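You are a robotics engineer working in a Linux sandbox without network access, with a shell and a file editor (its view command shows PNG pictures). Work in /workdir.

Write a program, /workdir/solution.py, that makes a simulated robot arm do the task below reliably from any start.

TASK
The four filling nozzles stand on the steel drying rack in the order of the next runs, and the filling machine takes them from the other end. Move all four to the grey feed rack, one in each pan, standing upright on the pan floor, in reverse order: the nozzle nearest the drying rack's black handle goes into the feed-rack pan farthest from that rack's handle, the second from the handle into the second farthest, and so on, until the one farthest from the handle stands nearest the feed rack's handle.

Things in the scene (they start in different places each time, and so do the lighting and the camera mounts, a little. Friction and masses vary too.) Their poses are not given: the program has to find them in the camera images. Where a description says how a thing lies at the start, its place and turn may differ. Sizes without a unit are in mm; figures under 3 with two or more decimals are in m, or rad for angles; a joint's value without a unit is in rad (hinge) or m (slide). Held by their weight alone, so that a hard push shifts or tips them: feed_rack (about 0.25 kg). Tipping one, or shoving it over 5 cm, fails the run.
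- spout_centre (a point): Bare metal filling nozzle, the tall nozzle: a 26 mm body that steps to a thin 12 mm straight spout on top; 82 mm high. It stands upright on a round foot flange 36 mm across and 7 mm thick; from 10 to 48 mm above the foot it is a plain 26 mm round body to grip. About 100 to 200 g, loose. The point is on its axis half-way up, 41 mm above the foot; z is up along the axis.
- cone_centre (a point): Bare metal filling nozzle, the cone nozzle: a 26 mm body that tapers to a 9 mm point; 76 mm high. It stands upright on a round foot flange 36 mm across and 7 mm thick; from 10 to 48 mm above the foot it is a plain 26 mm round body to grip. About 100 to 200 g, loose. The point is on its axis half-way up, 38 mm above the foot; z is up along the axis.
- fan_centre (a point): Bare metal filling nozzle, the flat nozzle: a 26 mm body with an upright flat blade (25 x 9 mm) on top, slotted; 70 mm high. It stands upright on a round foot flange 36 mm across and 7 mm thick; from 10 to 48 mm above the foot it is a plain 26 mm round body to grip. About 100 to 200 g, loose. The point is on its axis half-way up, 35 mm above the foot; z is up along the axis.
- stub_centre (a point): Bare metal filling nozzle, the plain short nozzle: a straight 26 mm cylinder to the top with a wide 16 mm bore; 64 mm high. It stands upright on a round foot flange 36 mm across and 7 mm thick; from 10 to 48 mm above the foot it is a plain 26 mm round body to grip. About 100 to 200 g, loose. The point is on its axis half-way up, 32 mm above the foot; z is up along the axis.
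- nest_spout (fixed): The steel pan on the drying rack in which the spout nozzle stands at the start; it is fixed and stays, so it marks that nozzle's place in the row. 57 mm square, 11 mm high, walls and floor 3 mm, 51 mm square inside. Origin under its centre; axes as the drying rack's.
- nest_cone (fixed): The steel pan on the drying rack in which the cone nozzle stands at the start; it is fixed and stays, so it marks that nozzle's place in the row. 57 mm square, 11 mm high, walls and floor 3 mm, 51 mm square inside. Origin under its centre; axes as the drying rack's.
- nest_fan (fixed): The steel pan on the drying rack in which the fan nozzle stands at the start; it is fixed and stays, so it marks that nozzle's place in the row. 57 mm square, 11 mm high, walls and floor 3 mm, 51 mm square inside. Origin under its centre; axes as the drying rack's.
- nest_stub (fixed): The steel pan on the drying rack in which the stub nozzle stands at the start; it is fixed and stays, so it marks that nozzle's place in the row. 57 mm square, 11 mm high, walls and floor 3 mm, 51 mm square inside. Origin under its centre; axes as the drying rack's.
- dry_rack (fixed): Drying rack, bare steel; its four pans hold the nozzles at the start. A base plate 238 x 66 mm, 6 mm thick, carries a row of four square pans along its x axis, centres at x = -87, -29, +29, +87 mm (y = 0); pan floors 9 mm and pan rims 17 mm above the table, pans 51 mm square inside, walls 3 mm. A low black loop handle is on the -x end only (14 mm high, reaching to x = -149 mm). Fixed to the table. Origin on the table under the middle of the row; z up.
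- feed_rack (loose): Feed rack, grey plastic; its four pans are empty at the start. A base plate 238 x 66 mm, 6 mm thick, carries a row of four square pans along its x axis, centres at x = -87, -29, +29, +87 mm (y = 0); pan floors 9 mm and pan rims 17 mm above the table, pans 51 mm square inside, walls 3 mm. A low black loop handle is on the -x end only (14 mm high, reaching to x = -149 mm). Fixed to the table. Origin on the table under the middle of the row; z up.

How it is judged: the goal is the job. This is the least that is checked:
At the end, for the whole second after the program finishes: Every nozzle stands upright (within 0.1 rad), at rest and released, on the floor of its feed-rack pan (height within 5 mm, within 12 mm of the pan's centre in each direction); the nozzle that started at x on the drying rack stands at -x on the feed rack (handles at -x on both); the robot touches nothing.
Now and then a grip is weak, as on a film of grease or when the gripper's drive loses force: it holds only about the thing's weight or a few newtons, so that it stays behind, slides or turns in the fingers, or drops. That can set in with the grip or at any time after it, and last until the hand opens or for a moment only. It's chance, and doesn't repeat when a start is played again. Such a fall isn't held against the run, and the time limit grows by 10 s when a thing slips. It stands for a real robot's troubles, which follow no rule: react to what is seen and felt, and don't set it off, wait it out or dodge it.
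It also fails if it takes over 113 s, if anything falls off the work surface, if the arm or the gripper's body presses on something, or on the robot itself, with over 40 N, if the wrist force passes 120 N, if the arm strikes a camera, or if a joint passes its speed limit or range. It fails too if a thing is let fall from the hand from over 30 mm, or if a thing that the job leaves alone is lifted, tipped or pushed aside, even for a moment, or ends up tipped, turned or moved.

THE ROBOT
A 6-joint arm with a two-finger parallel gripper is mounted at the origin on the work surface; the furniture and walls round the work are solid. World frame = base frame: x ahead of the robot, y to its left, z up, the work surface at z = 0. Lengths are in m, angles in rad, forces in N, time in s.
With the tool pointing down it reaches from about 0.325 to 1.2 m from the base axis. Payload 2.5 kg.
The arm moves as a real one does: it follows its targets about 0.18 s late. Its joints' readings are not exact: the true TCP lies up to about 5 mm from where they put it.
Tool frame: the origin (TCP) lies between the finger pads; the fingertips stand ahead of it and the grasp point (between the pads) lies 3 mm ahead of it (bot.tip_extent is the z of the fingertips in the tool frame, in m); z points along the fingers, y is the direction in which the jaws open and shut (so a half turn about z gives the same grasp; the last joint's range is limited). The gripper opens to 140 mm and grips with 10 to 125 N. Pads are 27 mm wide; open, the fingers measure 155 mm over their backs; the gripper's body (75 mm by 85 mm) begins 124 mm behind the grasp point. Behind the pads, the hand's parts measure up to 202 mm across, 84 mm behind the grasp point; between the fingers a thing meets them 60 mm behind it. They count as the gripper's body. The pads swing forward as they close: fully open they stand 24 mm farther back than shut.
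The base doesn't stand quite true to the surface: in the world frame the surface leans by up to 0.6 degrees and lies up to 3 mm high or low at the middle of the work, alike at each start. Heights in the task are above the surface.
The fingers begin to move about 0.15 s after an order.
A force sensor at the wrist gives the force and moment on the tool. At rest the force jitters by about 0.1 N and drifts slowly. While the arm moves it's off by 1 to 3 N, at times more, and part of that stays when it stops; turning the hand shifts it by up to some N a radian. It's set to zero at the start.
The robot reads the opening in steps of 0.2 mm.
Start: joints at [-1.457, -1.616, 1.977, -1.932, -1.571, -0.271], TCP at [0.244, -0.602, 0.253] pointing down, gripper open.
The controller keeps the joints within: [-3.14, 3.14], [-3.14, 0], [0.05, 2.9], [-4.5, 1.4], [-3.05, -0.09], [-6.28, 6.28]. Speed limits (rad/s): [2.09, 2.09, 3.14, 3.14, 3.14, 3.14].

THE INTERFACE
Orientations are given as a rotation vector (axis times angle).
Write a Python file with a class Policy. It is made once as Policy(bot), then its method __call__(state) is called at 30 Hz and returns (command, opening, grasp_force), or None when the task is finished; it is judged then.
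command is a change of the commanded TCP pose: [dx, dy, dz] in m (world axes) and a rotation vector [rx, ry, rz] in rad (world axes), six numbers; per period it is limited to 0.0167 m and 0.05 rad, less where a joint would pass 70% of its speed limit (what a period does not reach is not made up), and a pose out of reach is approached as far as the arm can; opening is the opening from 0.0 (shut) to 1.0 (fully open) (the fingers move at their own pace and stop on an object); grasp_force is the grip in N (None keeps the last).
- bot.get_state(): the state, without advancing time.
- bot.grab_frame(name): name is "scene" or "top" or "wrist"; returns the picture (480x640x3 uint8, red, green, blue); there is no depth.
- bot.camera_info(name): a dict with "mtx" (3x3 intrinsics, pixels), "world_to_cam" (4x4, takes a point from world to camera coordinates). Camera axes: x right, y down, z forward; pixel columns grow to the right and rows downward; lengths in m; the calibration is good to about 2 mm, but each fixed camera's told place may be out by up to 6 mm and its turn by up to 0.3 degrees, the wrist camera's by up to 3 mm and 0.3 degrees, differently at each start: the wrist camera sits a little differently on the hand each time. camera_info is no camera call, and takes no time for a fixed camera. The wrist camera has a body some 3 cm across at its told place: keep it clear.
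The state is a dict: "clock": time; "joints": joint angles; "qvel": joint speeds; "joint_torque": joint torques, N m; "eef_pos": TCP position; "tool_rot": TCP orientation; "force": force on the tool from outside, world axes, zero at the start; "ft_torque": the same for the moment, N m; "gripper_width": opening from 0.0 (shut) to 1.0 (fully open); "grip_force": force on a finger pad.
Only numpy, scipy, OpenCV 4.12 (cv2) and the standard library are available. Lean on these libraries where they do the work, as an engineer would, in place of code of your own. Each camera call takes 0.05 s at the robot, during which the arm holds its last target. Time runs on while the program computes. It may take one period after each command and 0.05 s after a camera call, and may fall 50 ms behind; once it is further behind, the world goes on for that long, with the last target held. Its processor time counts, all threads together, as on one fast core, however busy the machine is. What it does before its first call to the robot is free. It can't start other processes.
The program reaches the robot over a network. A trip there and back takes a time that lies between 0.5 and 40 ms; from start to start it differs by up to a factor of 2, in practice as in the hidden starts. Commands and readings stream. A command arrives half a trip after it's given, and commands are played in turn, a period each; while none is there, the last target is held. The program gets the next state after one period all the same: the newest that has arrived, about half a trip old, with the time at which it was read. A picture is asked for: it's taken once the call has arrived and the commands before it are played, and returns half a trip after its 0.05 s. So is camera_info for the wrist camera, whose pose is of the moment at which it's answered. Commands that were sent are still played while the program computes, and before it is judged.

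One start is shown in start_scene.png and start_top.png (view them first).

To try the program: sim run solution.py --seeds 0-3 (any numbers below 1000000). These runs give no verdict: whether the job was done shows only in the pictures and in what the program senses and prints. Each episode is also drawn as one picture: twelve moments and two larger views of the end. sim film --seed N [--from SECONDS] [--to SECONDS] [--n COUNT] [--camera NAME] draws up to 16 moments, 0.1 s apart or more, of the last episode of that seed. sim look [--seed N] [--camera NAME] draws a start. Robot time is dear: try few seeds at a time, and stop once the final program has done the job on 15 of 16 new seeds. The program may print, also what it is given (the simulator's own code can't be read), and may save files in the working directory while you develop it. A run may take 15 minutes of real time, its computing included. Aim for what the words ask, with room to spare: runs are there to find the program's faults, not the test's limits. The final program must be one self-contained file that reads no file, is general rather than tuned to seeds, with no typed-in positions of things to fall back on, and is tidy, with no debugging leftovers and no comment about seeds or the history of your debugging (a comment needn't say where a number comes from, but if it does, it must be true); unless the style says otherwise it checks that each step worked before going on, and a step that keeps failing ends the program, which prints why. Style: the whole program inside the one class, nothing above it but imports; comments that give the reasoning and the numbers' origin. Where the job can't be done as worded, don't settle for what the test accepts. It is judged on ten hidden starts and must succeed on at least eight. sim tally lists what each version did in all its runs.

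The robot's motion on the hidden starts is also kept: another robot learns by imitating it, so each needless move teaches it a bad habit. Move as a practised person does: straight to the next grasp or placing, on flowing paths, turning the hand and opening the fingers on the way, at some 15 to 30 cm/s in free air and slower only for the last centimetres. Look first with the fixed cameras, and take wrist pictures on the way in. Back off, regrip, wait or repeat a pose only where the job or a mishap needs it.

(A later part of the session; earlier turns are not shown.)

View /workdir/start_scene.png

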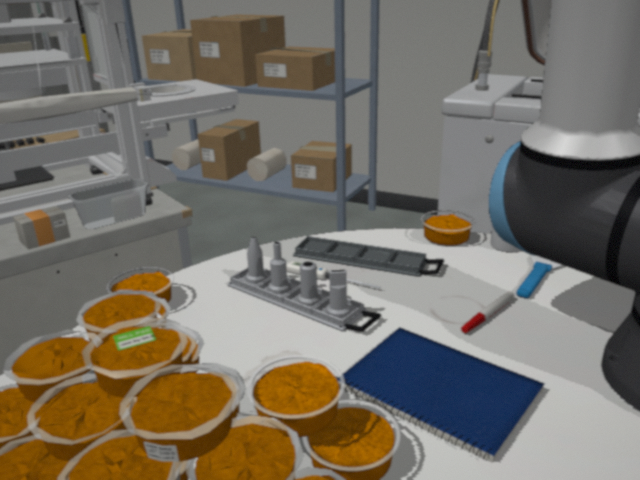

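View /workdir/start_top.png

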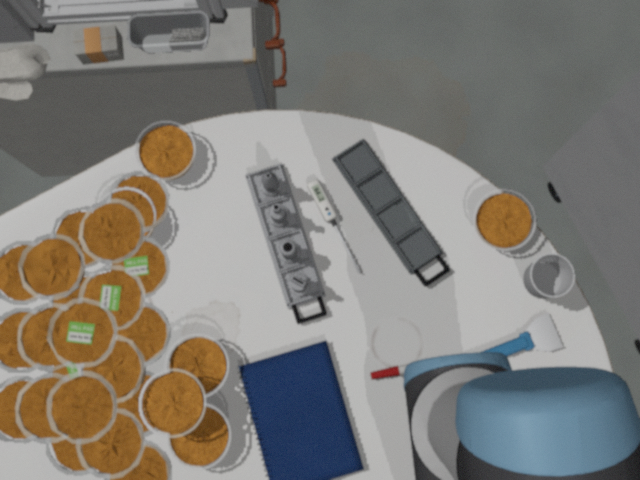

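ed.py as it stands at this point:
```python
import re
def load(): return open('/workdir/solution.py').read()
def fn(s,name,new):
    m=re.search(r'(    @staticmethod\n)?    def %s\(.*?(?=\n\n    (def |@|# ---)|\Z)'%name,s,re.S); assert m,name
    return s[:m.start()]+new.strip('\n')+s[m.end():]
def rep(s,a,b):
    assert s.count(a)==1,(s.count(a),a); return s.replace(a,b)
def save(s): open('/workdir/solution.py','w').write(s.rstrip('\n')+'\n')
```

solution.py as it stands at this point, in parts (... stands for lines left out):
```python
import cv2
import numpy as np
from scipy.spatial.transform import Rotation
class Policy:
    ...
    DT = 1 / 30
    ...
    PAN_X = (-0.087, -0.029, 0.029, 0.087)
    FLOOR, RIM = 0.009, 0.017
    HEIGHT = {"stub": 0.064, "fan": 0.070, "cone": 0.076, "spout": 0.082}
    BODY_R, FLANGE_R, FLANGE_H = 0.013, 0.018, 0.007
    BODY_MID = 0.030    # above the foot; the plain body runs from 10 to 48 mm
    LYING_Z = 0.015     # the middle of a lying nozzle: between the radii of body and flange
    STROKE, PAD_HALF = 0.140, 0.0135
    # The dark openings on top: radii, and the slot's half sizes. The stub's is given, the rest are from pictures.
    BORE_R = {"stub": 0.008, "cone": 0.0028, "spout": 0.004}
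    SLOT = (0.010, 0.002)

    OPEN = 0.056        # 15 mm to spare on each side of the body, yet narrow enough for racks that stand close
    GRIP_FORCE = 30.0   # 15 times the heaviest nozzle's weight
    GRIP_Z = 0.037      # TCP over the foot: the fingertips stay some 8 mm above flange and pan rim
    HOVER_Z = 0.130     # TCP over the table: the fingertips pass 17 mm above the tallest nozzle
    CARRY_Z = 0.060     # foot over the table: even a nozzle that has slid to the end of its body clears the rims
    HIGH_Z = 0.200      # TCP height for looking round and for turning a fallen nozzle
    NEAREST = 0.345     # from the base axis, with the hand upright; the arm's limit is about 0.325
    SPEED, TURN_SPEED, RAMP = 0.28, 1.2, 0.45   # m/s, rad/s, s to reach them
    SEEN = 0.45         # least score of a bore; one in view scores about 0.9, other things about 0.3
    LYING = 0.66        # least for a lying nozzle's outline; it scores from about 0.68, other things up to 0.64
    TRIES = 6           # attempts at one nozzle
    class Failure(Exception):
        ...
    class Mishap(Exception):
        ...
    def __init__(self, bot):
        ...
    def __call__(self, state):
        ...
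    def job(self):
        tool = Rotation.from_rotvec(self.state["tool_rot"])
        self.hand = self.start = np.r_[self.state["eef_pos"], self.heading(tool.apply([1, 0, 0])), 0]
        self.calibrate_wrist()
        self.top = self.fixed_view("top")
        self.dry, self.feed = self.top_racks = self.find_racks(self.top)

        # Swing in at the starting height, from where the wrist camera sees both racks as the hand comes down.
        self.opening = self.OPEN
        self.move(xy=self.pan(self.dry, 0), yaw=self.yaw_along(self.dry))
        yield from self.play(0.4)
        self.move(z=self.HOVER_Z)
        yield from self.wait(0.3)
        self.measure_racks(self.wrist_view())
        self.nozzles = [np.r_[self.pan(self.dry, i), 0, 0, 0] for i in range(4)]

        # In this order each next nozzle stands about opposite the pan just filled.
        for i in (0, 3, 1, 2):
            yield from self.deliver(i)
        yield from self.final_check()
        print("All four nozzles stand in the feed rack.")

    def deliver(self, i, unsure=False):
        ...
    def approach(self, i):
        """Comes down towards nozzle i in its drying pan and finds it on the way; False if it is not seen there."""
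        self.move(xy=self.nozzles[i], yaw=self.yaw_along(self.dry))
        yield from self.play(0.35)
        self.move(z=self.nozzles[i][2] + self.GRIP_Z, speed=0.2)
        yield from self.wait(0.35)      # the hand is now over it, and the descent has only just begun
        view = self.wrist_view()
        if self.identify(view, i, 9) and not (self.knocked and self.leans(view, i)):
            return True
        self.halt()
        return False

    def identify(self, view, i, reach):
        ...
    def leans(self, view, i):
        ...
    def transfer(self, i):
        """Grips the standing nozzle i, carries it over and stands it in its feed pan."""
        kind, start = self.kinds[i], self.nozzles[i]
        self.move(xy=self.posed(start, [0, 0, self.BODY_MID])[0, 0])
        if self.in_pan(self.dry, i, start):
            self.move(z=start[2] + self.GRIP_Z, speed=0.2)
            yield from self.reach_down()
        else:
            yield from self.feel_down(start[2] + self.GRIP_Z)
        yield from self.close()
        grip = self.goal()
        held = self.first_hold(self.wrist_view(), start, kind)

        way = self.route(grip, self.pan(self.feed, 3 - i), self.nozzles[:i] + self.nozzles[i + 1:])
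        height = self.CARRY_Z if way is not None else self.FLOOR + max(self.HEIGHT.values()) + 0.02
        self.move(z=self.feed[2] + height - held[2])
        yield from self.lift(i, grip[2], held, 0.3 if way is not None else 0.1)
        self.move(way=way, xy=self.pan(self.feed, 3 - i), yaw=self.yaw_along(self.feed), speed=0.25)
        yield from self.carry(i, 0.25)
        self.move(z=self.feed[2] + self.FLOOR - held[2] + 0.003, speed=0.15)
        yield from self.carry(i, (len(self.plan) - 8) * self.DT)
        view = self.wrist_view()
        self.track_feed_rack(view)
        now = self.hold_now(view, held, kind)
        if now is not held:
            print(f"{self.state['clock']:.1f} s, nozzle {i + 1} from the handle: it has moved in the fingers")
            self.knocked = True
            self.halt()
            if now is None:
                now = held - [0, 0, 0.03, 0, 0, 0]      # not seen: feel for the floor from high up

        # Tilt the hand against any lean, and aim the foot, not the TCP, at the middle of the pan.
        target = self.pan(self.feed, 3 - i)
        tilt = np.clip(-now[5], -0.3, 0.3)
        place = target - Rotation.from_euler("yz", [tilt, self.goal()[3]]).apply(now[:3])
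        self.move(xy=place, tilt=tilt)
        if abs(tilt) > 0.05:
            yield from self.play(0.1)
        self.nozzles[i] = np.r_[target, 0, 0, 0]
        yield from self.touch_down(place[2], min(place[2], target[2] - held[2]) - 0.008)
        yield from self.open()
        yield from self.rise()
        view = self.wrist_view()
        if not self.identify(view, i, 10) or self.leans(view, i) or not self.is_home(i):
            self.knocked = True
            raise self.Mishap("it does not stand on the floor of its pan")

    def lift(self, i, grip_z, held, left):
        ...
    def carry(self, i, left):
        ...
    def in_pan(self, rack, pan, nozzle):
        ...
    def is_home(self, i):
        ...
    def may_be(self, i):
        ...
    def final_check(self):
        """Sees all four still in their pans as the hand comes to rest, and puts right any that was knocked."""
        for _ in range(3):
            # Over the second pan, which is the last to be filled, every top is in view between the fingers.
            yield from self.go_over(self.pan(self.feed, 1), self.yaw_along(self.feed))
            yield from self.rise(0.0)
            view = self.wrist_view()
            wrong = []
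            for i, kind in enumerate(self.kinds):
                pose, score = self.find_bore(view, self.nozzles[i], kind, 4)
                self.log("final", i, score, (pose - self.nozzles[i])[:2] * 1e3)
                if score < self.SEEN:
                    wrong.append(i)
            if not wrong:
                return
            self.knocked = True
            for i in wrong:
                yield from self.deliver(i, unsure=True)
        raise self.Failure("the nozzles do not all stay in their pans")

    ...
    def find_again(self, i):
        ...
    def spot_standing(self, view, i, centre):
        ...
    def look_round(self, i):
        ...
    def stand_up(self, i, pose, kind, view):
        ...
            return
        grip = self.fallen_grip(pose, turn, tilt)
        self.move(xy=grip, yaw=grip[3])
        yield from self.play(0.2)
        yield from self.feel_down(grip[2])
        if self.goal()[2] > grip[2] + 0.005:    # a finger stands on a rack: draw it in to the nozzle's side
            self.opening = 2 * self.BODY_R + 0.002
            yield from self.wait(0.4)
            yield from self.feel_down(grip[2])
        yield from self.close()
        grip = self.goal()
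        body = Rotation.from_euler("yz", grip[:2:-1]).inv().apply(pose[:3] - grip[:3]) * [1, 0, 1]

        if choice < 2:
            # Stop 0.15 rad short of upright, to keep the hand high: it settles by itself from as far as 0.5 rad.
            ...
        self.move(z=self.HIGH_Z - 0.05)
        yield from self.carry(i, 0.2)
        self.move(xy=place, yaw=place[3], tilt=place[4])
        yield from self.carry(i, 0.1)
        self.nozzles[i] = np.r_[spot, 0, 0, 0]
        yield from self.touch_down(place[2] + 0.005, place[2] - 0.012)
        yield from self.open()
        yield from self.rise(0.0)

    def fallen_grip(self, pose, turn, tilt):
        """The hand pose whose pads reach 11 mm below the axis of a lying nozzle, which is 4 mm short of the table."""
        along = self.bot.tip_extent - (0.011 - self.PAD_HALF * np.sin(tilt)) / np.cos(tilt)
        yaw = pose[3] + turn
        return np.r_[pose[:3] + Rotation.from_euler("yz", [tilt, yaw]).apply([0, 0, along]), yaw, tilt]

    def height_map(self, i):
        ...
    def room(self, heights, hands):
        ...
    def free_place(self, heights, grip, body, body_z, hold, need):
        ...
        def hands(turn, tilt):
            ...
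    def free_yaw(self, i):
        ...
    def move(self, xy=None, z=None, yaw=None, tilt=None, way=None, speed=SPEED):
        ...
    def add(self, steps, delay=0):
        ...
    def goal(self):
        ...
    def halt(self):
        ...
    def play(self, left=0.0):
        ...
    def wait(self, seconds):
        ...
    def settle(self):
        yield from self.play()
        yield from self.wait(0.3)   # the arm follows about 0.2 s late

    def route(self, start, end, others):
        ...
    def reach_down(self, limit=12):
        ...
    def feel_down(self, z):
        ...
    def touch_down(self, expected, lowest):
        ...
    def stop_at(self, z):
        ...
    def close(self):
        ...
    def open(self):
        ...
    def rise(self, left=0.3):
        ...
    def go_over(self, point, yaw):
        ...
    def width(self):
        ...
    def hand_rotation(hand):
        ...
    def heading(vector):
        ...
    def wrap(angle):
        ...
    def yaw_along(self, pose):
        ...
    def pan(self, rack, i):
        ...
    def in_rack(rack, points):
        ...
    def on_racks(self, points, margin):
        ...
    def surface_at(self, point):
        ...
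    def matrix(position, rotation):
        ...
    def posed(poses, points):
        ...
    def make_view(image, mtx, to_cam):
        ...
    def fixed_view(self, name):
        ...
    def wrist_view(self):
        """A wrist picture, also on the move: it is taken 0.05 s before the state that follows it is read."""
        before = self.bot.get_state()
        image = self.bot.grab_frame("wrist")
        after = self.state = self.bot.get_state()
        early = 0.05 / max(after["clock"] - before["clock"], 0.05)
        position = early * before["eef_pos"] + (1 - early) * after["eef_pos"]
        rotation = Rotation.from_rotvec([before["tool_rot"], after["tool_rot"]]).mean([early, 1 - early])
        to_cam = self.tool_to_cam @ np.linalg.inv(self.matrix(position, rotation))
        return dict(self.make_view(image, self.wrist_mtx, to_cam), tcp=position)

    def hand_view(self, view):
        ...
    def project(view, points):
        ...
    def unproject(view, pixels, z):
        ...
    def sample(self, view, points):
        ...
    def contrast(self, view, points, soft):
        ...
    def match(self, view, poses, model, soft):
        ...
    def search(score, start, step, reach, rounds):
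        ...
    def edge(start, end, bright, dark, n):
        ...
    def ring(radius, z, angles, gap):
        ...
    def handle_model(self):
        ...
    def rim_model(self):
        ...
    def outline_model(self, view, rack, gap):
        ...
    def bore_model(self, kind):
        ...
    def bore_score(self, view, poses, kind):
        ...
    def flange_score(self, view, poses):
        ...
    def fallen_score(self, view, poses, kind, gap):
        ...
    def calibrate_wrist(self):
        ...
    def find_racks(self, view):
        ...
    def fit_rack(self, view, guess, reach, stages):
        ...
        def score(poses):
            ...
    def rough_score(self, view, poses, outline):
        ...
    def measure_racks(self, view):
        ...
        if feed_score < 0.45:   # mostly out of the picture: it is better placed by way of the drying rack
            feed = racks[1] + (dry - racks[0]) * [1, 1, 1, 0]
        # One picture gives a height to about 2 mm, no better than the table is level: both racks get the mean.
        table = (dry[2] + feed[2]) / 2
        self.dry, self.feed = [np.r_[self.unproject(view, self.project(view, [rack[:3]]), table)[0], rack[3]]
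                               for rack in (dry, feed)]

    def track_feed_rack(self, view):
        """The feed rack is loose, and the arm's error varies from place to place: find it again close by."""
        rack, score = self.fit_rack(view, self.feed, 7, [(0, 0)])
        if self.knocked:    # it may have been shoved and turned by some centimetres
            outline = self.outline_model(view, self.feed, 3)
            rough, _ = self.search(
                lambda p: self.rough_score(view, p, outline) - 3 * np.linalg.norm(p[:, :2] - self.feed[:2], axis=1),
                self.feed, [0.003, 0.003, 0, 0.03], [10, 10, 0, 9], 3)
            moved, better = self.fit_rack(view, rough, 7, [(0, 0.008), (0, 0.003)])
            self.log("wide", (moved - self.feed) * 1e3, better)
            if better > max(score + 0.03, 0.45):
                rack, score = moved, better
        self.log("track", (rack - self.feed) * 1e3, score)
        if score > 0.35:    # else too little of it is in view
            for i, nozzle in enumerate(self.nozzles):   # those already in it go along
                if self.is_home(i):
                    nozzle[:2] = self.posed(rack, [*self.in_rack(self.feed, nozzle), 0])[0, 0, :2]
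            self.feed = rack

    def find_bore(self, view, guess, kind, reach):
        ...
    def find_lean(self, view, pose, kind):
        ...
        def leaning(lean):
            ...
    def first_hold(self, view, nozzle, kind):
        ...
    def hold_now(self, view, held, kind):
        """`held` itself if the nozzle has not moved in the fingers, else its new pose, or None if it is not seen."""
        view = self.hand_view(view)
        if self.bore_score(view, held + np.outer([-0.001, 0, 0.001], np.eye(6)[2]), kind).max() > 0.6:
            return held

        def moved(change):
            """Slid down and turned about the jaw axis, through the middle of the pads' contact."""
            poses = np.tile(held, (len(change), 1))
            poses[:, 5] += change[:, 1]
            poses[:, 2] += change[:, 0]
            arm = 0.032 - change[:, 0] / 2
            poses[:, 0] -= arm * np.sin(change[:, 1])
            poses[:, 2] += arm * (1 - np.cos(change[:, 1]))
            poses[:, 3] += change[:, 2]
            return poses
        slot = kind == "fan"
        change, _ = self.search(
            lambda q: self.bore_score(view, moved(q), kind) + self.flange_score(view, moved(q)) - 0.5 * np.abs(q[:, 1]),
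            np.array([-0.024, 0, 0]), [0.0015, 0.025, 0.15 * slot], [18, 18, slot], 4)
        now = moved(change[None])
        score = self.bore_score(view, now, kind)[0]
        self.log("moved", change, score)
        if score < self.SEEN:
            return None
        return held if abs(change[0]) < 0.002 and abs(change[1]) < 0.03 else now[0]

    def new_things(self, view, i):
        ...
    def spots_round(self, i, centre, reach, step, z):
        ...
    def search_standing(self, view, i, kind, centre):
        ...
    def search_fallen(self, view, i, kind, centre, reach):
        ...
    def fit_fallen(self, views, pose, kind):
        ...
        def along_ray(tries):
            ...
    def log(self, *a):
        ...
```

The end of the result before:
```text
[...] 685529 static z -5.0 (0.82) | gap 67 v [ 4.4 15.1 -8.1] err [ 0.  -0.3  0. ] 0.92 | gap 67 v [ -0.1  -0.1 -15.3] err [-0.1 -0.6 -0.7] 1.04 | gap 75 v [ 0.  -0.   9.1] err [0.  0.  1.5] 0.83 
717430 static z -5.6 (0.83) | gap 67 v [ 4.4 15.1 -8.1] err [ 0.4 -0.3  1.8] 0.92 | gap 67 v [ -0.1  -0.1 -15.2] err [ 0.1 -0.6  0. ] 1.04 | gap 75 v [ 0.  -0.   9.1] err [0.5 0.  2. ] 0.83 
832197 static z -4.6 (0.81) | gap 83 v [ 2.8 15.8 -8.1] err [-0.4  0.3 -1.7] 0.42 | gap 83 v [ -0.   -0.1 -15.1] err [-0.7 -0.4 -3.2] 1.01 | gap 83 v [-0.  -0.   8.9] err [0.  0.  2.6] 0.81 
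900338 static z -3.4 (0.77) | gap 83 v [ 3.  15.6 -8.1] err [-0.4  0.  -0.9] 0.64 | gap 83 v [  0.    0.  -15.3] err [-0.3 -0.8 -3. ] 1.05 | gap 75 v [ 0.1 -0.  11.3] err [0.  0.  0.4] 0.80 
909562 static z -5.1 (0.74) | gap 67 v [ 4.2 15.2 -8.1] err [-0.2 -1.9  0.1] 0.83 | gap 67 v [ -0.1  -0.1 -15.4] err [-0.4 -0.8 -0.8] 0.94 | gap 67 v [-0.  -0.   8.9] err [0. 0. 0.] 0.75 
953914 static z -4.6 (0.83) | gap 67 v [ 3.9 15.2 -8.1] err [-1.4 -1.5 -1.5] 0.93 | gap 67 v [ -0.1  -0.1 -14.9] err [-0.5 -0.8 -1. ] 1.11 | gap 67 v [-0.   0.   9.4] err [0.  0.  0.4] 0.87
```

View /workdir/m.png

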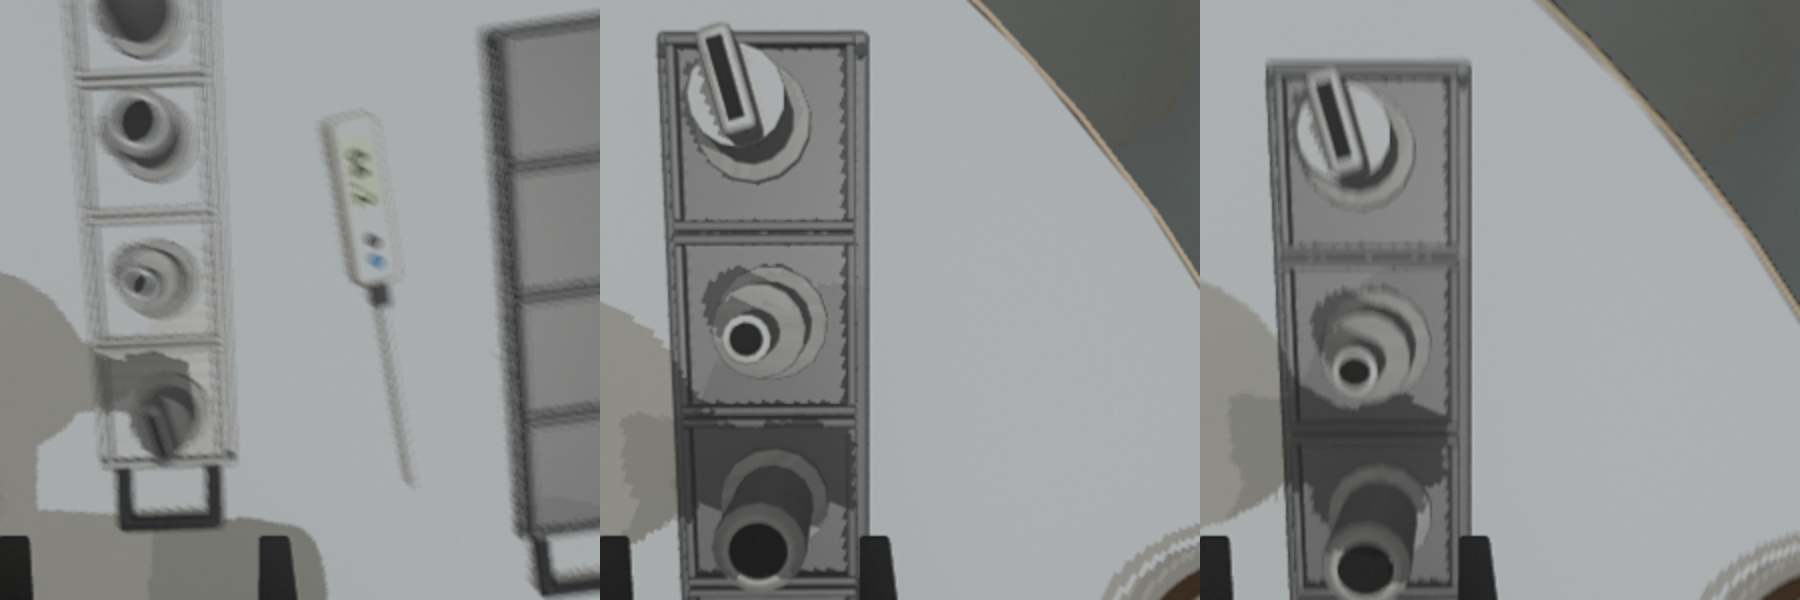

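```bash
cd /workdir; cat > e8.py <<'E'
from ed import *
s=load()
s=rep(s,'''        """A wrist picture, also on the move: it is taken 0.05 s before the state that follows it is read."""''',
'''        """A wrist picture, also on the move, with the hand's pose taken between the states before and after it."""''')
s=rep(s,'''        early = 0.05 / max(after["clock"] - before["clock"], 0.05)
''','''        # The call lasts a trip plus 0.05 s. By comparison with still pictures, a moving one shows the hand as it
        # was about half a trip and 4 ms into the call.
        span = max(after["clock"] - before["clock"], 0.05)
        early = 1 - ((span - 0.05) / 2 + 0.004) / span
''')
s=rep(s,'''        yield from self.wait(0.3)
        self.measure_racks''','''        yield from self.wait(0.4)
        self.measure_racks''')
s=rep(s,'''        held = self.first_hold(self.wrist_view(), start, kind)
''','''        view = self.wrist_view()
        if i == 0 and self.in_pan(self.dry, i, start):
            self.measure_height(view)
        held = self.first_hold(view, start, kind)
''')
s=rep(s,'''    def track_feed_rack(''','''    def measure_height(self, view):
        """Improves the table's height from a still, close picture along the drying rack."""
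        rack, score = self.fit_rack(view, self.dry, 3, [(0.002, 0.004), (0.001, 0.002)])
        self.log("height", self.dry[2], rack[2], score)
        if score > 0.5:
            change = 0.7 * (rack[2] - self.dry[2])  # it is the better of the two measurements
            for pose in (self.dry, self.feed, *self.nozzles):
                pose[2] += change

    def track_feed_rack(''')
s=rep(s,"GRIP_Z = 0.037      # TCP over the foot: the fingertips stay some 8 mm above flange and pan rim","GRIP_Z = 0.039      # TCP over the foot: the fingertips stay some 9 mm above the pan's rim")
s=rep(s,'''            yield from self.rise(0.0)
            view = self.wrist_view()
            wrong''','''            yield from self.rise()
            yield from self.settle()
            view = self.wrist_view()
            wrong''')
s=rep(s,"self.find_bore(view, self.nozzles[i], kind, 4)","self.find_bore(view, self.nozzles[i], kind, 6)")
s=rep(s,"abs(change[0]) < 0.002 and","abs(change[0]) < 0.003 and")
save(s)
E
python3 e8.py; cp solution.py logged.py; cat solution.py wrap.py > dev.py; sim run dev.py --seeds 15,17,18 2>&1 | grep -v '[0-9] \(grip\|calib\|racks\|identify\|wide\) ' | cut -c1-200; cat solution.py
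```

```text
seed 15: ran (31.72 s, 0.07 s of it while the program computed)
  peaks (forces smoothed over 0.04 s; joint_speed as a share of its limit): {'wrist_N': 25.03, 'joint_speed': 0.41}
  printed:
    id 479864
    3.95 measure [-0.0025 -0.005   0.      0.    ] [ 0.4873  0.3123 -0.0041  0.3153] 0.5551021197959543 [ 0.5064  0.116  -0.0047  0.4062] 0.6168752537923623
    5.65 height -0.004413749999999994 -0.003958749999999994 0.8040250737751151
    5.65 hold [ 0.0002  0.     -0.0387  0.2379  0.      0.    ] 0.91331106
    7.51 track [ 1.9965 -0.8565  0.      0.    ] 0.4297548409150454
    8.68 touch -0.002319603071631371 5.334255686210776
    9.42 lean [0.     0.0243] 0.9736231461524963 [85.5789 -0.0687]
    11.7 hold [ 0.0007 -0.0004 -0.039  -0.3153  0.      0.    ] 0.9277336
    12.87 touch -0.0023866372650711634 -0.2974952392545036
    12.9 s, nozzle 4 from the handle: the grip gave way
    13.45 track [0.75 0.75 0.   0.  ] 0.2979514642419743
    13.45 lean [0.     0.0256] 0.9560347015953063 [142.5837 179.6844]
    13.45 standing [(np.float64(1.8184508497810363), array([0.5684, 0.3366, 0.0049, 0.    , 0.    , 0.0256]), 'cone')]
    14.3 hold [-0.0005 -0.0004 -0.039  -0.3153  0.      0.0243] 0.9307747
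    16.43 track [-1.0035  0.39    0.      0.    ] 0.7496710339839298
    17.27 touch 0.001933296038447177 13.673489245095247
    17.98 lean [0.    0.018] 0.9807468686103821 [-87.338    0.1454]
    20.39 hold [ 0.0017 -0.0002 -0.039  -0.3153  0.      0.    ] 0.91490614
    22.12 track [ 0.36 -0.39  0.    0.  ] 0.6734156042198028
    23.16 touch -0.0006412548773998272 13.987278434889802
    23.88 lean [-0.0076  0.018 ] 0.9743474934627918 [25.704  -0.5106]
    26.2 hold [ 0.0004 -0.0001 -0.039  -0.3153  0.      0.    ] 0.91614926
    28.02 track [0. 0. 0. 0.] 0.7990968823432922
    28.95 touch 0.0005352398951075019 12.35448278124208
    29.66 lean [0.    0.018] 0.980643931388855 [-30.1191  -0.0606]
    30.34 final 0 0.82396907 [ 1.1479 -0.1479]
    30.34 final 1 0.9332975 [1.4979 0.4225]
    30.34 final 2 0.8229328 [ 1.2746 -0.2275]
    30.34 final 3 0.89400953 [ 0.5775 -0.2746]
    All four nozzles stand in the feed rack.
    /workdir/d/r_479864.pkl
seed 17: ran (31.52 s)
  peaks (forces smoothed over 0.04 s; joint_speed as a share of its limit): {'wrist_N': 21.43, 'joint_speed': 0.42}
  printed:
    id 237687
    3.82 measure [ 0.0041 -0.0075  0.      0.    ] [ 0.4728  0.2823 -0.0028  0.4041] 0.9986057334577657 [ 0.5043  0.0848 -0.002   0.4831] 0.9464507403532553
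    5.5 height -0.002422499999999994 -0.003999999999999994 0.8326726943199125
    5.5 hold [ 0.0003  0.0001 -0.0401 -0.4041  0.      0.    ] 0.95406455
    7.35 track [0. 3. 0. 0.] 0.6317719742230007
    8.52 touch -0.002336798259106189 11.209333295520029
    9.22 lean [-0.0041  0.0256] 0.9868121227755319 [87.0694 -0.7256]
    11.52 hold [ 0.0008 -0.0003 -0.039  -0.4041  0.      0.    ] 0.95241904
    13.68 track [0.4635 0.     0.     0.    ] 0.8223651956067761
    14.52 touch 0.0017845506036029413 5.682237134759198
    15.23 lean [0.    0.018] 0.9899968538284302 [-88.0418  -0.4158]
    17.65 hold [ 0.0011  0.     -0.039  -0.4041  0.      0.    ] 0.9445697
    19.37 track [-0.6435  0.21    0.      0.    ] 0.7436247907418845
    20.4 touch -0.0007355302933562333 6.66695634709815
    21.11 lean [-0.0041  0.018 ] 0.9899479676120214 [27.9811 -0.2409]
    23.43 hold [ 0.0007 -0.0001 -0.039   0.3303  0.      0.    ] 0.9378939
    24.6 touch -0.0023452030165506607 1.05703251296748
    24.6 s, nozzle 3 from the handle: the grip gave way
    25.18 track [ 1.0035 -0.4965  0.      0.    ] 0.3658087517037443
    25.18 lean [-0.0063  0.018 ] 0.9864740803824551 [ 91.4635 184.5095]
    25.18 standing [(np.float64(1.9202315047370084), array([ 0.5005,  0.2932,  0.0055,  0.7069, -0.0063,  0.018 ]), 'fan')]
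    26.03 hold [-0.0003 -0.0003 -0.039   0.3176  0.      0.019 ] 0.92987543
    27.89 track [-0.4965  0.2865  0.      0.    ] 0.8765753264849596
    28.82 touch 0.0004760224778178404 6.5547882020292185
    29.53 lean [0.    0.018] 0.9893924031257629 [-28.3446  -0.3438]
    30.21 final 0 0.96709776 [ 0.2746 -0.8521]
    30.21 final 1 0.9583725 [ 0.     -0.2746]
    30.21 final 2 0.8820476 [ 0.4979 -0.4225]
    30.21 final 3 0.91062146 [ 0.5775 -0.5021]
    All four nozzles stand in the feed rack.
    /workdir/d/r_237687.pkl
seed 18: ran (27.47 s)
  peaks (forces smoothed over 0.04 s; joint_speed as a share of its limit): {'wrist_N': 34.1, 'joint_speed': 0.37}
  printed:
    id 727231
    3.36 measure [ 0.   -0.01  0.    0.  ] [ 0.5048  0.1421 -0.0061  0.3219] 0.7219487696334753 [ 0.4547  0.3077 -0.0038  0.4646] 0.724268429441626
    5.03 height -0.004958750000000012 -0.004958750000000012 0.7870687883056425
    5.03 hold [-0.      0.0001 -0.039  -0.3219  0.      0.    ] 0.93715966
    7.01 track [0.39 2.25 0.   0.  ] 0.5299308762975152
    8.07 touch -0.0012218299003456737 13.762971141958928
    8.78 lean [-0.0076  0.0104] 0.779694884671438 [86.9288 -0.6108]
    11.05 hold [ 0.0006 -0.0001 -0.039  -1.2809  0.      0.    ] 0.91116714
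    12.96 track [ 0.   -0.75  0.    0.  ] 0.7283376138550897
    13.72 touch 0.0028071989674965728 23.101750881497857
    14.43 lean [-0.0076  0.0063] 0.7560027288690481 [-88.0346  -0.2423]
    16.63 hold [ 0.      0.0001 -0.039  -0.3219  0.      0.    ] 0.94576037
    18.34 track [0.     0.2535 0.     0.    ] 0.6919595304952347
    19.31 touch 0.00011280409214591697 16.396001505027776
    20.01 lean [-0.0041  0.0063] 0.7675951512540523 [28.7233 -0.2369]
    22.25 hold [ 0.0001  0.     -0.039  -0.3219  0.      0.    ] 0.9407918
    23.93 track [0. 0. 0. 0.] 0.8732712864875793
    24.79 touch 0.0014371607848412682 21.230537701466346
    25.5 lean [0.     0.0041] 0.7859051019096375 [-29.6029  -0.005 ]
    26.17 final 0 0.97155577 [1.1479 0.5775]
    26.17 final 1 0.967912 [1.2746 0.    ]
    26.17 final 2 0.9123742 [1. 0.]
    26.17 final 3 0.8669318 [0. 0.]
    All four nozzles stand in the feed rack.
    /workdir/d/r_727231.pkl
seed 15 drawn, picture: /workdir/pics/film_43_15.png
seed 17 drawn, picture: /workdir/pics/film_43_17.png
seed 18 drawn, picture: /workdir/pics/film_43_18.png
3 run
import cv2
import numpy as np
from scipy.spatial.transform import Rotation


class Policy:
    """Moves four nozzles from the drying rack to the feed rack, in reverse order.

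    The top camera finds both racks. Wrist pictures taken on the way refine them, find each nozzle, watch it
    in the fingers and check it in its new pan. A nozzle that slips is gripped again; one that falls is looked
    for, stood up if need be, and carried on.

    Everything is found in the same way: a model is a list of point pairs, of which the first should look
    brighter than the second, and its pose is searched for the best contrast.

    Poses:  hand    (x, y, z, yaw, tilt about the jaw axis); tilt 0 points down
            rack    (x, y, z, yaw)
            nozzle  (x, y, z of the foot, spin about its axis, lean about x, lean about y)
            fallen  (x, y, z of the middle of the body, heading of the top, angle from upright)
    """

    DT = 1 / 30

    # Sizes from the task sheet.
    PAN_X = (-0.087, -0.029, 0.029, 0.087)
    FLOOR, RIM = 0.009, 0.017
    HEIGHT = {"stub": 0.064, "fan": 0.070, "cone": 0.076, "spout": 0.082}
    BODY_R, FLANGE_R, FLANGE_H = 0.013, 0.018, 0.007
    BODY_MID = 0.030    # above the foot; the plain body runs from 10 to 48 mm
    LYING_Z = 0.015     # the middle of a lying nozzle: between the radii of body and flange
    STROKE, PAD_HALF = 0.140, 0.0135
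    # The dark openings on top: radii, and the slot's half sizes. The stub's is given, the rest are from pictures.
    BORE_R = {"stub": 0.008, "cone": 0.0028, "spout": 0.004}
    SLOT = (0.010, 0.002)

    OPEN = 0.056        # 15 mm to spare on each side of the body, yet narrow enough for racks that stand close
    GRIP_FORCE = 30.0   # 15 times the heaviest nozzle's weight
    GRIP_Z = 0.039      # TCP over the foot: the fingertips stay some 9 mm above the pan's rim
    HOVER_Z = 0.130     # TCP over the table: the fingertips pass 17 mm above the tallest nozzle
    CARRY_Z = 0.060     # foot over the table: even a nozzle that has slid to the end of its body clears the rims
    HIGH_Z = 0.200      # TCP height for looking round and for turning a fallen nozzle
    NEAREST = 0.345     # from the base axis, with the hand upright; the arm's limit is about 0.325
    SPEED, TURN_SPEED, RAMP = 0.28, 1.2, 0.45   # m/s, rad/s, s to reach them
    SEEN = 0.45         # least score of a bore; one in view scores about 0.9, other things about 0.3
    LYING = 0.66        # least for a lying nozzle's outline; it scores from about 0.68, other things up to 0.64
    TRIES = 6           # attempts at one nozzle

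    class Failure(Exception):
        """The job cannot go on."""

    class Mishap(Exception):
        """One attempt at a nozzle went wrong."""

    def __init__(self, bot):
        cv2.setNumThreads(1)
        self.bot = bot
        self.handle, self.rims = self.handle_model(), self.rim_model()
        self.plan = np.zeros((0, 5))    # steps of the hand pose still to be sent, one per period
        self.opening = self.STROKE
        self.kinds = [None] * 4         # by starting pan, as are self.nozzles
        self.knocked = False            # whether a mishap may have moved the feed rack or other nozzles
        self.script = self.job()

    def __call__(self, state):
        self.state = state
        try:
            next(self.script)
        except StopIteration:
            return None
        except self.Failure as why:
            print("Stopped:", why)
            return None
        step = self.plan[:1].sum(0)
        turn = self.hand_rotation(self.hand + step) * self.hand_rotation(self.hand).inv()
        self.hand, self.plan = self.hand + step, self.plan[1:]
        return np.r_[step[:3], turn.as_rotvec()], self.opening / self.STROKE, self.GRIP_FORCE

    # ------------------------------------------------------------------ the job

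    def job(self):
        tool = Rotation.from_rotvec(self.state["tool_rot"])
        self.hand = self.start = np.r_[self.state["eef_pos"], self.heading(tool.apply([1, 0, 0])), 0]
        self.calibrate_wrist()
        self.top = self.fixed_view("top")
        self.dry, self.feed = self.top_racks = self.find_racks(self.top)

        # Swing in at the starting height, from where the wrist camera sees both racks as the hand comes down.
        self.opening = self.OPEN
        self.move(xy=self.pan(self.dry, 0), yaw=self.yaw_along(self.dry))
        yield from self.play(0.4)
        self.move(z=self.HOVER_Z)
        yield from self.wait(0.4)
        self.measure_racks(self.wrist_view())
        self.nozzles = [np.r_[self.pan(self.dry, i), 0, 0, 0] for i in range(4)]

        # In this order each next nozzle stands about opposite the pan just filled.
        for i in (0, 3, 1, 2):
            yield from self.deliver(i)
        yield from self.final_check()
        print("All four nozzles stand in the feed rack.")

    def deliver(self, i, unsure=False):
        """Brings the nozzle from starting pan i to its feed pan, whatever happens to it on the way."""
        for _ in range(self.TRIES):
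            try:
                if unsure or not (yield from self.approach(i)):
                    yield from self.find_again(i)
                    if self.is_home(i):
                        return
                yield from self.transfer(i)
                return
            except self.Mishap as why:
                print(f"{self.state['clock']:.1f} s, nozzle {i + 1} from the handle: {why}")
                unsure = True
                self.halt()
                yield from self.open()
        raise self.Failure(f"nozzle {i + 1} from the handle is not in its pan after {self.TRIES} attempts")

    def approach(self, i):
        """Comes down towards nozzle i in its drying pan and finds it on the way; False if it is not seen there."""
        self.move(xy=self.nozzles[i], yaw=self.yaw_along(self.dry))
        yield from self.play(0.35)
        self.move(z=self.nozzles[i][2] + self.GRIP_Z, speed=0.2)
        yield from self.wait(0.35)      # the hand is now over it, and the descent has only just begun
        view = self.wrist_view()
        if self.identify(view, i, 9) and not (self.knocked and self.leans(view, i)):
            return True
        self.halt()
        return False

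    def identify(self, view, i, reach):
        """Finds nozzle i within `reach` mm of where it is thought to stand, and which kind it is."""
        fits = [(*self.find_bore(view, self.nozzles[i], kind, reach), kind) for kind in self.may_be(i)]
        pose, score, kind = max(fits, key=lambda fit: fit[1])
        self.log("identify", i, kind, score, (pose - self.nozzles[i])[:2] * 1e3)
        if score >= self.SEEN:
            self.nozzles[i], self.kinds[i] = pose, kind
        return score >= self.SEEN

    def leans(self, view, i):
        """Adds its lean to the pose of a nozzle just identified, and says whether it is past the task's 0.1 rad."""
        self.nozzles[i] = self.find_lean(view, self.nozzles[i], self.kinds[i])[0]
        return np.hypot(*self.nozzles[i][4:]) > 0.1

    def transfer(self, i):
        """Grips the standing nozzle i, carries it over and stands it in its feed pan."""
        kind, start = self.kinds[i], self.nozzles[i]
        self.move(xy=self.posed(start, [0, 0, self.BODY_MID])[0, 0])
        if self.in_pan(self.dry, i, start):
            self.move(z=start[2] + self.GRIP_Z, speed=0.2)
            yield from self.reach_down()
        else:
            yield from self.feel_down(start[2] + self.GRIP_Z)
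        yield from self.close()
        grip = self.goal()
        view = self.wrist_view()
        if i == 0 and self.in_pan(self.dry, i, start):
            self.measure_height(view)
        held = self.first_hold(view, start, kind)

        way = self.route(grip, self.pan(self.feed, 3 - i), self.nozzles[:i] + self.nozzles[i + 1:])
        height = self.CARRY_Z if way is not None else self.FLOOR + max(self.HEIGHT.values()) + 0.02
        self.move(z=self.feed[2] + height - held[2])
        yield from self.lift(i, grip[2], held, 0.3 if way is not None else 0.1)
        self.move(way=way, xy=self.pan(self.feed, 3 - i), yaw=self.yaw_along(self.feed), speed=0.25)
        yield from self.carry(i, 0.25)
        self.move(z=self.feed[2] + self.FLOOR - held[2] + 0.003, speed=0.15)
        yield from self.carry(i, (len(self.plan) - 8) * self.DT)
        view = self.wrist_view()
        self.track_feed_rack(view)
        now = self.hold_now(view, held, kind)
        if now is not held:
            print(f"{self.state['clock']:.1f} s, nozzle {i + 1} from the handle: it has moved in the fingers")
            self.knocked = True
            self.halt()
            if now is None:
                now = held - [0, 0, 0.03, 0, 0, 0]      # not seen: feel for the floor from high up

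        # Tilt the hand against any lean, and aim the foot, not the TCP, at the middle of the pan.
< truncated lines 280-924 >
....6, 0, 0], [-0.6, 0, 0], 6))
            parts.append(self.edge([11, 70 * s, z], [-11, 70 * s, z], [0, -0.6 * s, 0], [0, 0.6 * s, 0], 10))
        tips = np.concatenate(parts)
        shift, score = self.search(lambda p: self.match(view, p, tips, 2.0), np.zeros(4),
                                   [0.0008, 0.0008, 0.0015, 0], [6, 6, 3, 0], 5)
        self.log("calib", shift, score)
        self.tool_to_cam = told @ self.matrix(shift[:3], Rotation.identity()) if score > 0.15 else told

    def find_racks(self, view):
        """Both racks in the top picture, by their black handles and their outlines. Gives (dry, feed)."""
        bar = np.array([-0.146, 0, 0])      # the search turns the rack about the handle's end bar
        thin_dark = cv2.morphologyEx(view["log"], cv2.MORPH_BLACKHAT, np.ones((7, 7)))
        rows, cols = np.unravel_index(np.argpartition(-thin_dark.ravel(), 3000)[:3000], thin_dark.shape)
        spots = self.unproject(view, np.c_[cols, rows], 0.011) * [1, 1, 0]
        spots = spots[np.unique(np.rint(spots[:, :2] / 0.003) @ [4096, 1], return_index=True)[1]]   # one to 3 mm
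        yaws = np.arange(36) * np.pi / 18
        scores = np.array([self.contrast(view, np.float32(spots[:, None]) + self.posed([0, 0, 0, yaw], self.handle[::2] - bar),
                                         0.6).mean(1) for yaw in yaws])
        best, found = scores.max(0), []
        for _ in range(5):
            k = best.argmax()
            best[np.linalg.norm(spots - spots[k], axis=1) < 0.04] = -1
            pose = np.r_[spots[k], yaws[scores[:, k].argmax()]]
            outline = self.outline_model(view, np.r_[self.posed(pose, -bar)[0, 0], pose[3]], 2.5)
            pose, score = self.search(
                lambda p: (self.match(view, p, self.handle - bar, 0.6) + self.match(view, p, outline - bar, 0.15)) / 2,
                pose, [0.002, 0.002, 0, 0.015], [1, 1, 0, 14], 5)
            found.append((score, np.r_[self.posed(pose, -bar)[0, 0], pose[3]]))
        found.sort(key=lambda fit: -fit[0])
        self.log("racks", [round(float(f[0]), 2) for f in found])
        if found[1][0] < 0.45:      # racks score from about 0.7, other things up to about 0.4
            raise self.Failure("the top camera does not show both racks")
        # The middle of an empty pan is plain; a nozzle makes it busy.
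        patch = np.mgrid[-0.016:0.016:12j, -0.016:0.016:12j, 0.02:0.02:1j].reshape(3, -1).T
        feed, dry = sorted((rack for _, rack in found[:2]), key=lambda rack: np.median(
            [self.sample(view, self.posed(rack, patch + [x, 0, 0])).std() for x in self.PAN_X]))
        return dry, feed

    def fit_rack(self, view, guess, reach, stages):
        """Refines a rack in a wrist picture within `reach` mm. Each stage gives a step in height and one in yaw.

        Neighbouring rims lie only 4 mm apart, so x and y are scanned finely, and of two like fits the nearer wins.
        """
        outline = self.outline_model(view, guess, 1.2)

        def score(poses):
            # A rim needs both its edges, and counts even at the faint contrast it has in the hand's shadow.
            rims = self.contrast(view, self.posed(poses, self.rims), 0.06).reshape(len(poses), 2, -1).min(1).clip(0)
            away = np.linalg.norm(poses[:, :2] - guess[:2], axis=1)
            return (rims.mean(1) + 0.5 * self.match(view, poses, outline, 0.2)
                    + 0.15 * self.match(view, poses, self.handle, 0.6) - 60 * away / reach)
        rack, n = guess, round(reach / 0.75)
        for dz, dyaw in stages:
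            rack, _ = self.search(score, rack, [0.00075, 0.00075, 0, 0], [n, n, 0, 0], 1)
            rack, best = self.search(score, rack, [0.0006, 0.0006, dz, dyaw], [1, 1, 2 * (dz > 0), 2 * (dyaw > 0)], 3)
        return rack, best

    def rough_score(self, view, poses, outline):
        return 2 * self.match(view, poses, outline, 0.3) + self.match(view, poses, self.handle, 0.6)

    def measure_racks(self, view):
        """Refines both racks in a wrist picture: first the error of the top camera, which they share, then each."""
        racks = (self.dry, self.feed)
        outlines = [self.outline_model(view, rack, 3) for rack in racks]
        shift, _ = self.search(lambda d: sum(self.rough_score(view, r + d, o) for r, o in zip(racks, outlines)),
                               np.zeros(4), [0.0025, 0.0025, 0, 0], [9, 9, 0, 0], 2)
        (dry, dry_score), (feed, feed_score) = [
            self.fit_rack(view, rack + shift, 4.5, [(0.002, 0.006), (0.001, 0.003)]) for rack in racks]
        self.log("measure", shift, dry, dry_score, feed, feed_score)
        if dry_score < 0.3:
            raise self.Failure("the wrist camera does not see the drying rack where the top camera puts it")
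        if feed_score < 0.45:   # mostly out of the picture: it is better placed by way of the drying rack
            feed = racks[1] + (dry - racks[0]) * [1, 1, 1, 0]
        # One picture gives a height to about 2 mm, no better than the table is level: both racks get the mean.
        table = (dry[2] + feed[2]) / 2
        self.dry, self.feed = [np.r_[self.unproject(view, self.project(view, [rack[:3]]), table)[0], rack[3]]
                               for rack in (dry, feed)]

    def measure_height(self, view):
        """Improves the table's height from a still, close picture along the drying rack."""
        rack, score = self.fit_rack(view, self.dry, 3, [(0.002, 0.004), (0.001, 0.002)])
        self.log("height", self.dry[2], rack[2], score)
        if score > 0.5:
            change = 0.7 * (rack[2] - self.dry[2])  # it is the better of the two measurements
            for pose in (self.dry, self.feed, *self.nozzles):
                pose[2] += change

    def track_feed_rack(self, view):
        """The feed rack is loose, and the arm's error varies from place to place: find it again close by."""
        rack, score = self.fit_rack(view, self.feed, 7, [(0, 0)])
        if self.knocked:    # it may have been shoved and turned by some centimetres
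            outline = self.outline_model(view, self.feed, 3)
            rough, _ = self.search(
                lambda p: self.rough_score(view, p, outline) - 3 * np.linalg.norm(p[:, :2] - self.feed[:2], axis=1),
                self.feed, [0.003, 0.003, 0, 0.03], [10, 10, 0, 9], 3)
            moved, better = self.fit_rack(view, rough, 7, [(0, 0.008), (0, 0.003)])
            self.log("wide", (moved - self.feed) * 1e3, better)
            if better > max(score + 0.03, 0.45):
                rack, score = moved, better
        self.log("track", (rack - self.feed) * 1e3, score)
        if score > 0.35:    # else too little of it is in view
            for i, nozzle in enumerate(self.nozzles):   # those already in it go along
                if self.is_home(i):
                    nozzle[:2] = self.posed(rack, [*self.in_rack(self.feed, nozzle), 0])[0, 0, :2]
            self.feed = rack

    def find_bore(self, view, guess, kind, reach):
        """The upright nozzle whose bore shows best within `reach` mm of the guess."""
        slot = kind == "fan"
        return self.search(lambda p: self.bore_score(view, p, kind), guess * [1, 1, 1, 0, 0, 0],
                           [0.001, 0.001, 0, slot * np.pi / 15, 0, 0], [reach, reach, 0, 7 * slot, 0, 0], 4)

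    def find_lean(self, view, pose, kind):
        """Swings the foot under the bore already found until the flange fits; in doubt it stays upright."""
        def leaning(lean):
            poses = np.tile(pose, (len(lean), 1))
            poses[:, 4:] = lean
            poses[:, :2] -= self.posed(poses, [0, 0, self.HEIGHT[kind]])[:, 0, :2] - pose[:2]
            return poses
        lean, score = self.search(lambda q: self.flange_score(view, leaning(q)) - 0.5 * np.hypot(*q.T),
                                  np.zeros(2), [0.018, 0.018], [18, 18], 3)
        self.log("lean", lean, score, self.in_rack(self.feed, leaning(lean[None])[0]) * 1e3)
        return leaning(lean[None])[0], score

    def first_hold(self, view, nozzle, kind):
        """The pose in the hand's frame of a nozzle just gripped; the pads have centred it and undone a sideways lean."""
        back = Rotation.from_euler("z", -self.hand[3])
        guess = np.r_[back.apply(nozzle[:3] - self.hand[:3]) * [1, 0, 1], nozzle[3] - self.hand[3],
                      0, back.apply([*nozzle[4:], 0])[1]]
        view, slot = self.hand_view(view), kind == "fan"
        held, score = self.search(lambda p: self.bore_score(view, p, kind), guess,
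                                  [0.0008, 0.0008, 0, 0.1 * slot, 0, 0], [10, 3, 0, 4 * slot, 0, 0], 5)
        self.log("hold", held, score)
        if score < self.SEEN:
            raise self.Mishap("it is not seen between the fingers")
        return held

    def hold_now(self, view, held, kind):
        """`held` itself if the nozzle has not moved in the fingers, else its new pose, or None if it is not seen."""
        view = self.hand_view(view)
        if self.bore_score(view, held + np.outer([-0.001, 0, 0.001], np.eye(6)[2]), kind).max() > 0.6:
            return held

        def moved(change):
            """Slid down and turned about the jaw axis, through the middle of the pads' contact."""
            poses = np.tile(held, (len(change), 1))
            poses[:, 5] += change[:, 1]
            poses[:, 2] += change[:, 0]
            arm = 0.032 - change[:, 0] / 2
            poses[:, 0] -= arm * np.sin(change[:, 1])
            poses[:, 2] += arm * (1 - np.cos(change[:, 1]))
            poses[:, 3] += change[:, 2]
            return poses
        slot = kind == "fan"
        change, _ = self.search(
            lambda q: self.bore_score(view, moved(q), kind) + self.flange_score(view, moved(q)) - 0.5 * np.abs(q[:, 1]),
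            np.array([-0.024, 0, 0]), [0.0015, 0.025, 0.15 * slot], [18, 18, slot], 4)
        now = moved(change[None])
        score = self.bore_score(view, now, kind)[0]
        self.log("moved", change, score)
        if score < self.SEEN:
            return None
        return held if abs(change[0]) < 0.003 and abs(change[1]) < 0.03 else now[0]

    def new_things(self, view, i):
        """Where the top picture now has a dark patch of about a nozzle's size that the first one lacked, best first."""
        darker = cv2.morphologyEx(self.top["log"] - view["log"], cv2.MORPH_TOPHAT, np.ones((29, 29)))   # drops wide shadows
        darker = np.minimum(np.minimum(darker, cv2.morphologyEx(view["log"], cv2.MORPH_BLACKHAT, np.ones((29, 29)))), 0.4)
        shift = (self.dry - self.top_racks[0]) * [1, 1, 0, 0]
        for j, nozzle in enumerate(self.nozzles):
            if j != i:
                foot, top = np.int32(self.project(view, nozzle[:3] - shift[:3] + [[0, 0, 0], [0, 0, 0.07]]))
                cv2.line(darker, foot, top, 0, 28)
        darker = cv2.GaussianBlur(cv2.morphologyEx(darker, cv2.MORPH_OPEN, np.ones((5, 5))), (0, 0), 8)
        peaks = np.argwhere((darker >= cv2.dilate(darker, np.ones((31, 31)))) & (darker > 0.08))
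        spots = self.unproject(view, peaks[:, ::-1], self.LYING_Z) + shift[:3]
        away = np.linalg.norm(spots[:, :2] - self.nozzles[i][:2], axis=1)
        order = np.argsort(away - 0.3 * darker[tuple(peaks.T)])
        self.log("new", [(spots[k].round(3), round(float(darker[tuple(peaks[k])]), 2)) for k in order])
        # Patches near the base or the hand are the robot's own.
        robot = (np.linalg.norm(spots[:, None, :2] - [[0, 0], self.hand[:2]], axis=2) < [0.28, 0.2]).any(1)
        return [spots[k] for k in order if away[k] < 0.3 and not robot[k]][:3]

    def spots_round(self, i, centre, reach, step, z):
        """A grid at height z round the centre, without the places where other nozzles stand."""
        spots = np.mgrid[-reach:reach:step, -reach:reach:step, 0:1].reshape(3, -1).T + [*centre[:2], z]
        others = np.array(self.nozzles[:i] + self.nozzles[i + 1:])
        return spots[np.linalg.norm(spots[:, None, :2] - others[:, :2], axis=2).min(1) > 0.025]

    def search_standing(self, view, i, kind, centre):
        """Whatever looks like a standing nozzle round the centre, as (score of bore and flange, pose, kind)."""
        top = self.HEIGHT[kind]
        feet = self.spots_round(i, centre, 0.07 if self.knocked else 0.02, 0.0012, self.dry[2] + self.FLOOR / 2)
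        spins = np.arange(12) * np.pi / 12 if kind == "fan" else [0]
        scores = np.max([self.bore_score(view, np.c_[feet, np.tile([spin, 0, 0], (len(feet), 1))], kind)
                         for spin in spins], 0)
        fits = []
        for _ in range(6):
            foot = feet[scores.argmax()]
            scores[np.linalg.norm(feet - foot, axis=1) < 0.01] = -2
            z = self.surface_at(foot)
            xy = self.unproject(view, self.project(view, [foot + [0, 0, top]]), z + top)[0, :2]
            pose, bore = self.find_bore(view, np.r_[xy, z, 0, 0, 0], kind, 3)
            if bore > self.SEEN:
                pose, flange = self.find_lean(view, pose, kind)
                fits.append((bore + flange, pose, kind))
        return fits

    def search_fallen(self, view, i, kind, centre, reach):
        """The best lying nozzle round the centre."""
        rest = np.pi / 2 + 0.1      # on its flange and the end of its body it slopes down towards the top
        spots = self.spots_round(i, centre, reach, 0.003, self.dry[2] + self.LYING_Z + 0.003)
        spots[self.on_racks(spots, 0), 2] = self.dry[2] + self.RIM + self.BODY_R
        yaws = np.arange(36) * np.pi / 18
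        scores = np.array([self.fallen_score(view, np.c_[spots, np.tile([yaw, rest], (len(spots), 1))], kind, 0.003)
                           for yaw in yaws])
        best, fits = scores.max(0), []
        for _ in range(12):
            k = best.argmax()
            best[np.linalg.norm(spots - spots[k], axis=1) < 0.008] = -1
            fits.append(self.fit_fallen([view], np.r_[spots[k], yaws[scores[:, k].argmax()], rest], kind))
        return max(fits, key=lambda fit: fit[1])

    def fit_fallen(self, views, pose, kind):
        """Refines a lying nozzle. One picture tells little of its height and nothing of its slope."""
        def along_ray(tries):
            """A change of height keeps it in the same place in the first picture."""
            poses, ray = tries.copy(), views[0]["eye"] - pose[:3]
            poses[:, 2] = np.maximum(poses[:, 2], self.dry[2] + self.LYING_Z)
            poses[:, :2] += np.outer(poses[:, 2] - pose[2], ray[:2] / ray[2])
            return poses
        both = len(views) > 1
        found, score = self.search(
            lambda q: np.mean([self.fallen_score(view, along_ray(q), kind, 0.0013) for view in views], 0), pose,
            [0.0015, 0.0015, 0.003, 0.04, 0.06 * both], [2, 2, 6 if both else 2, 2, 5 * both], 6)
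        return along_ray(found[None])[0], score

    def log(self, *a):
        pass
```

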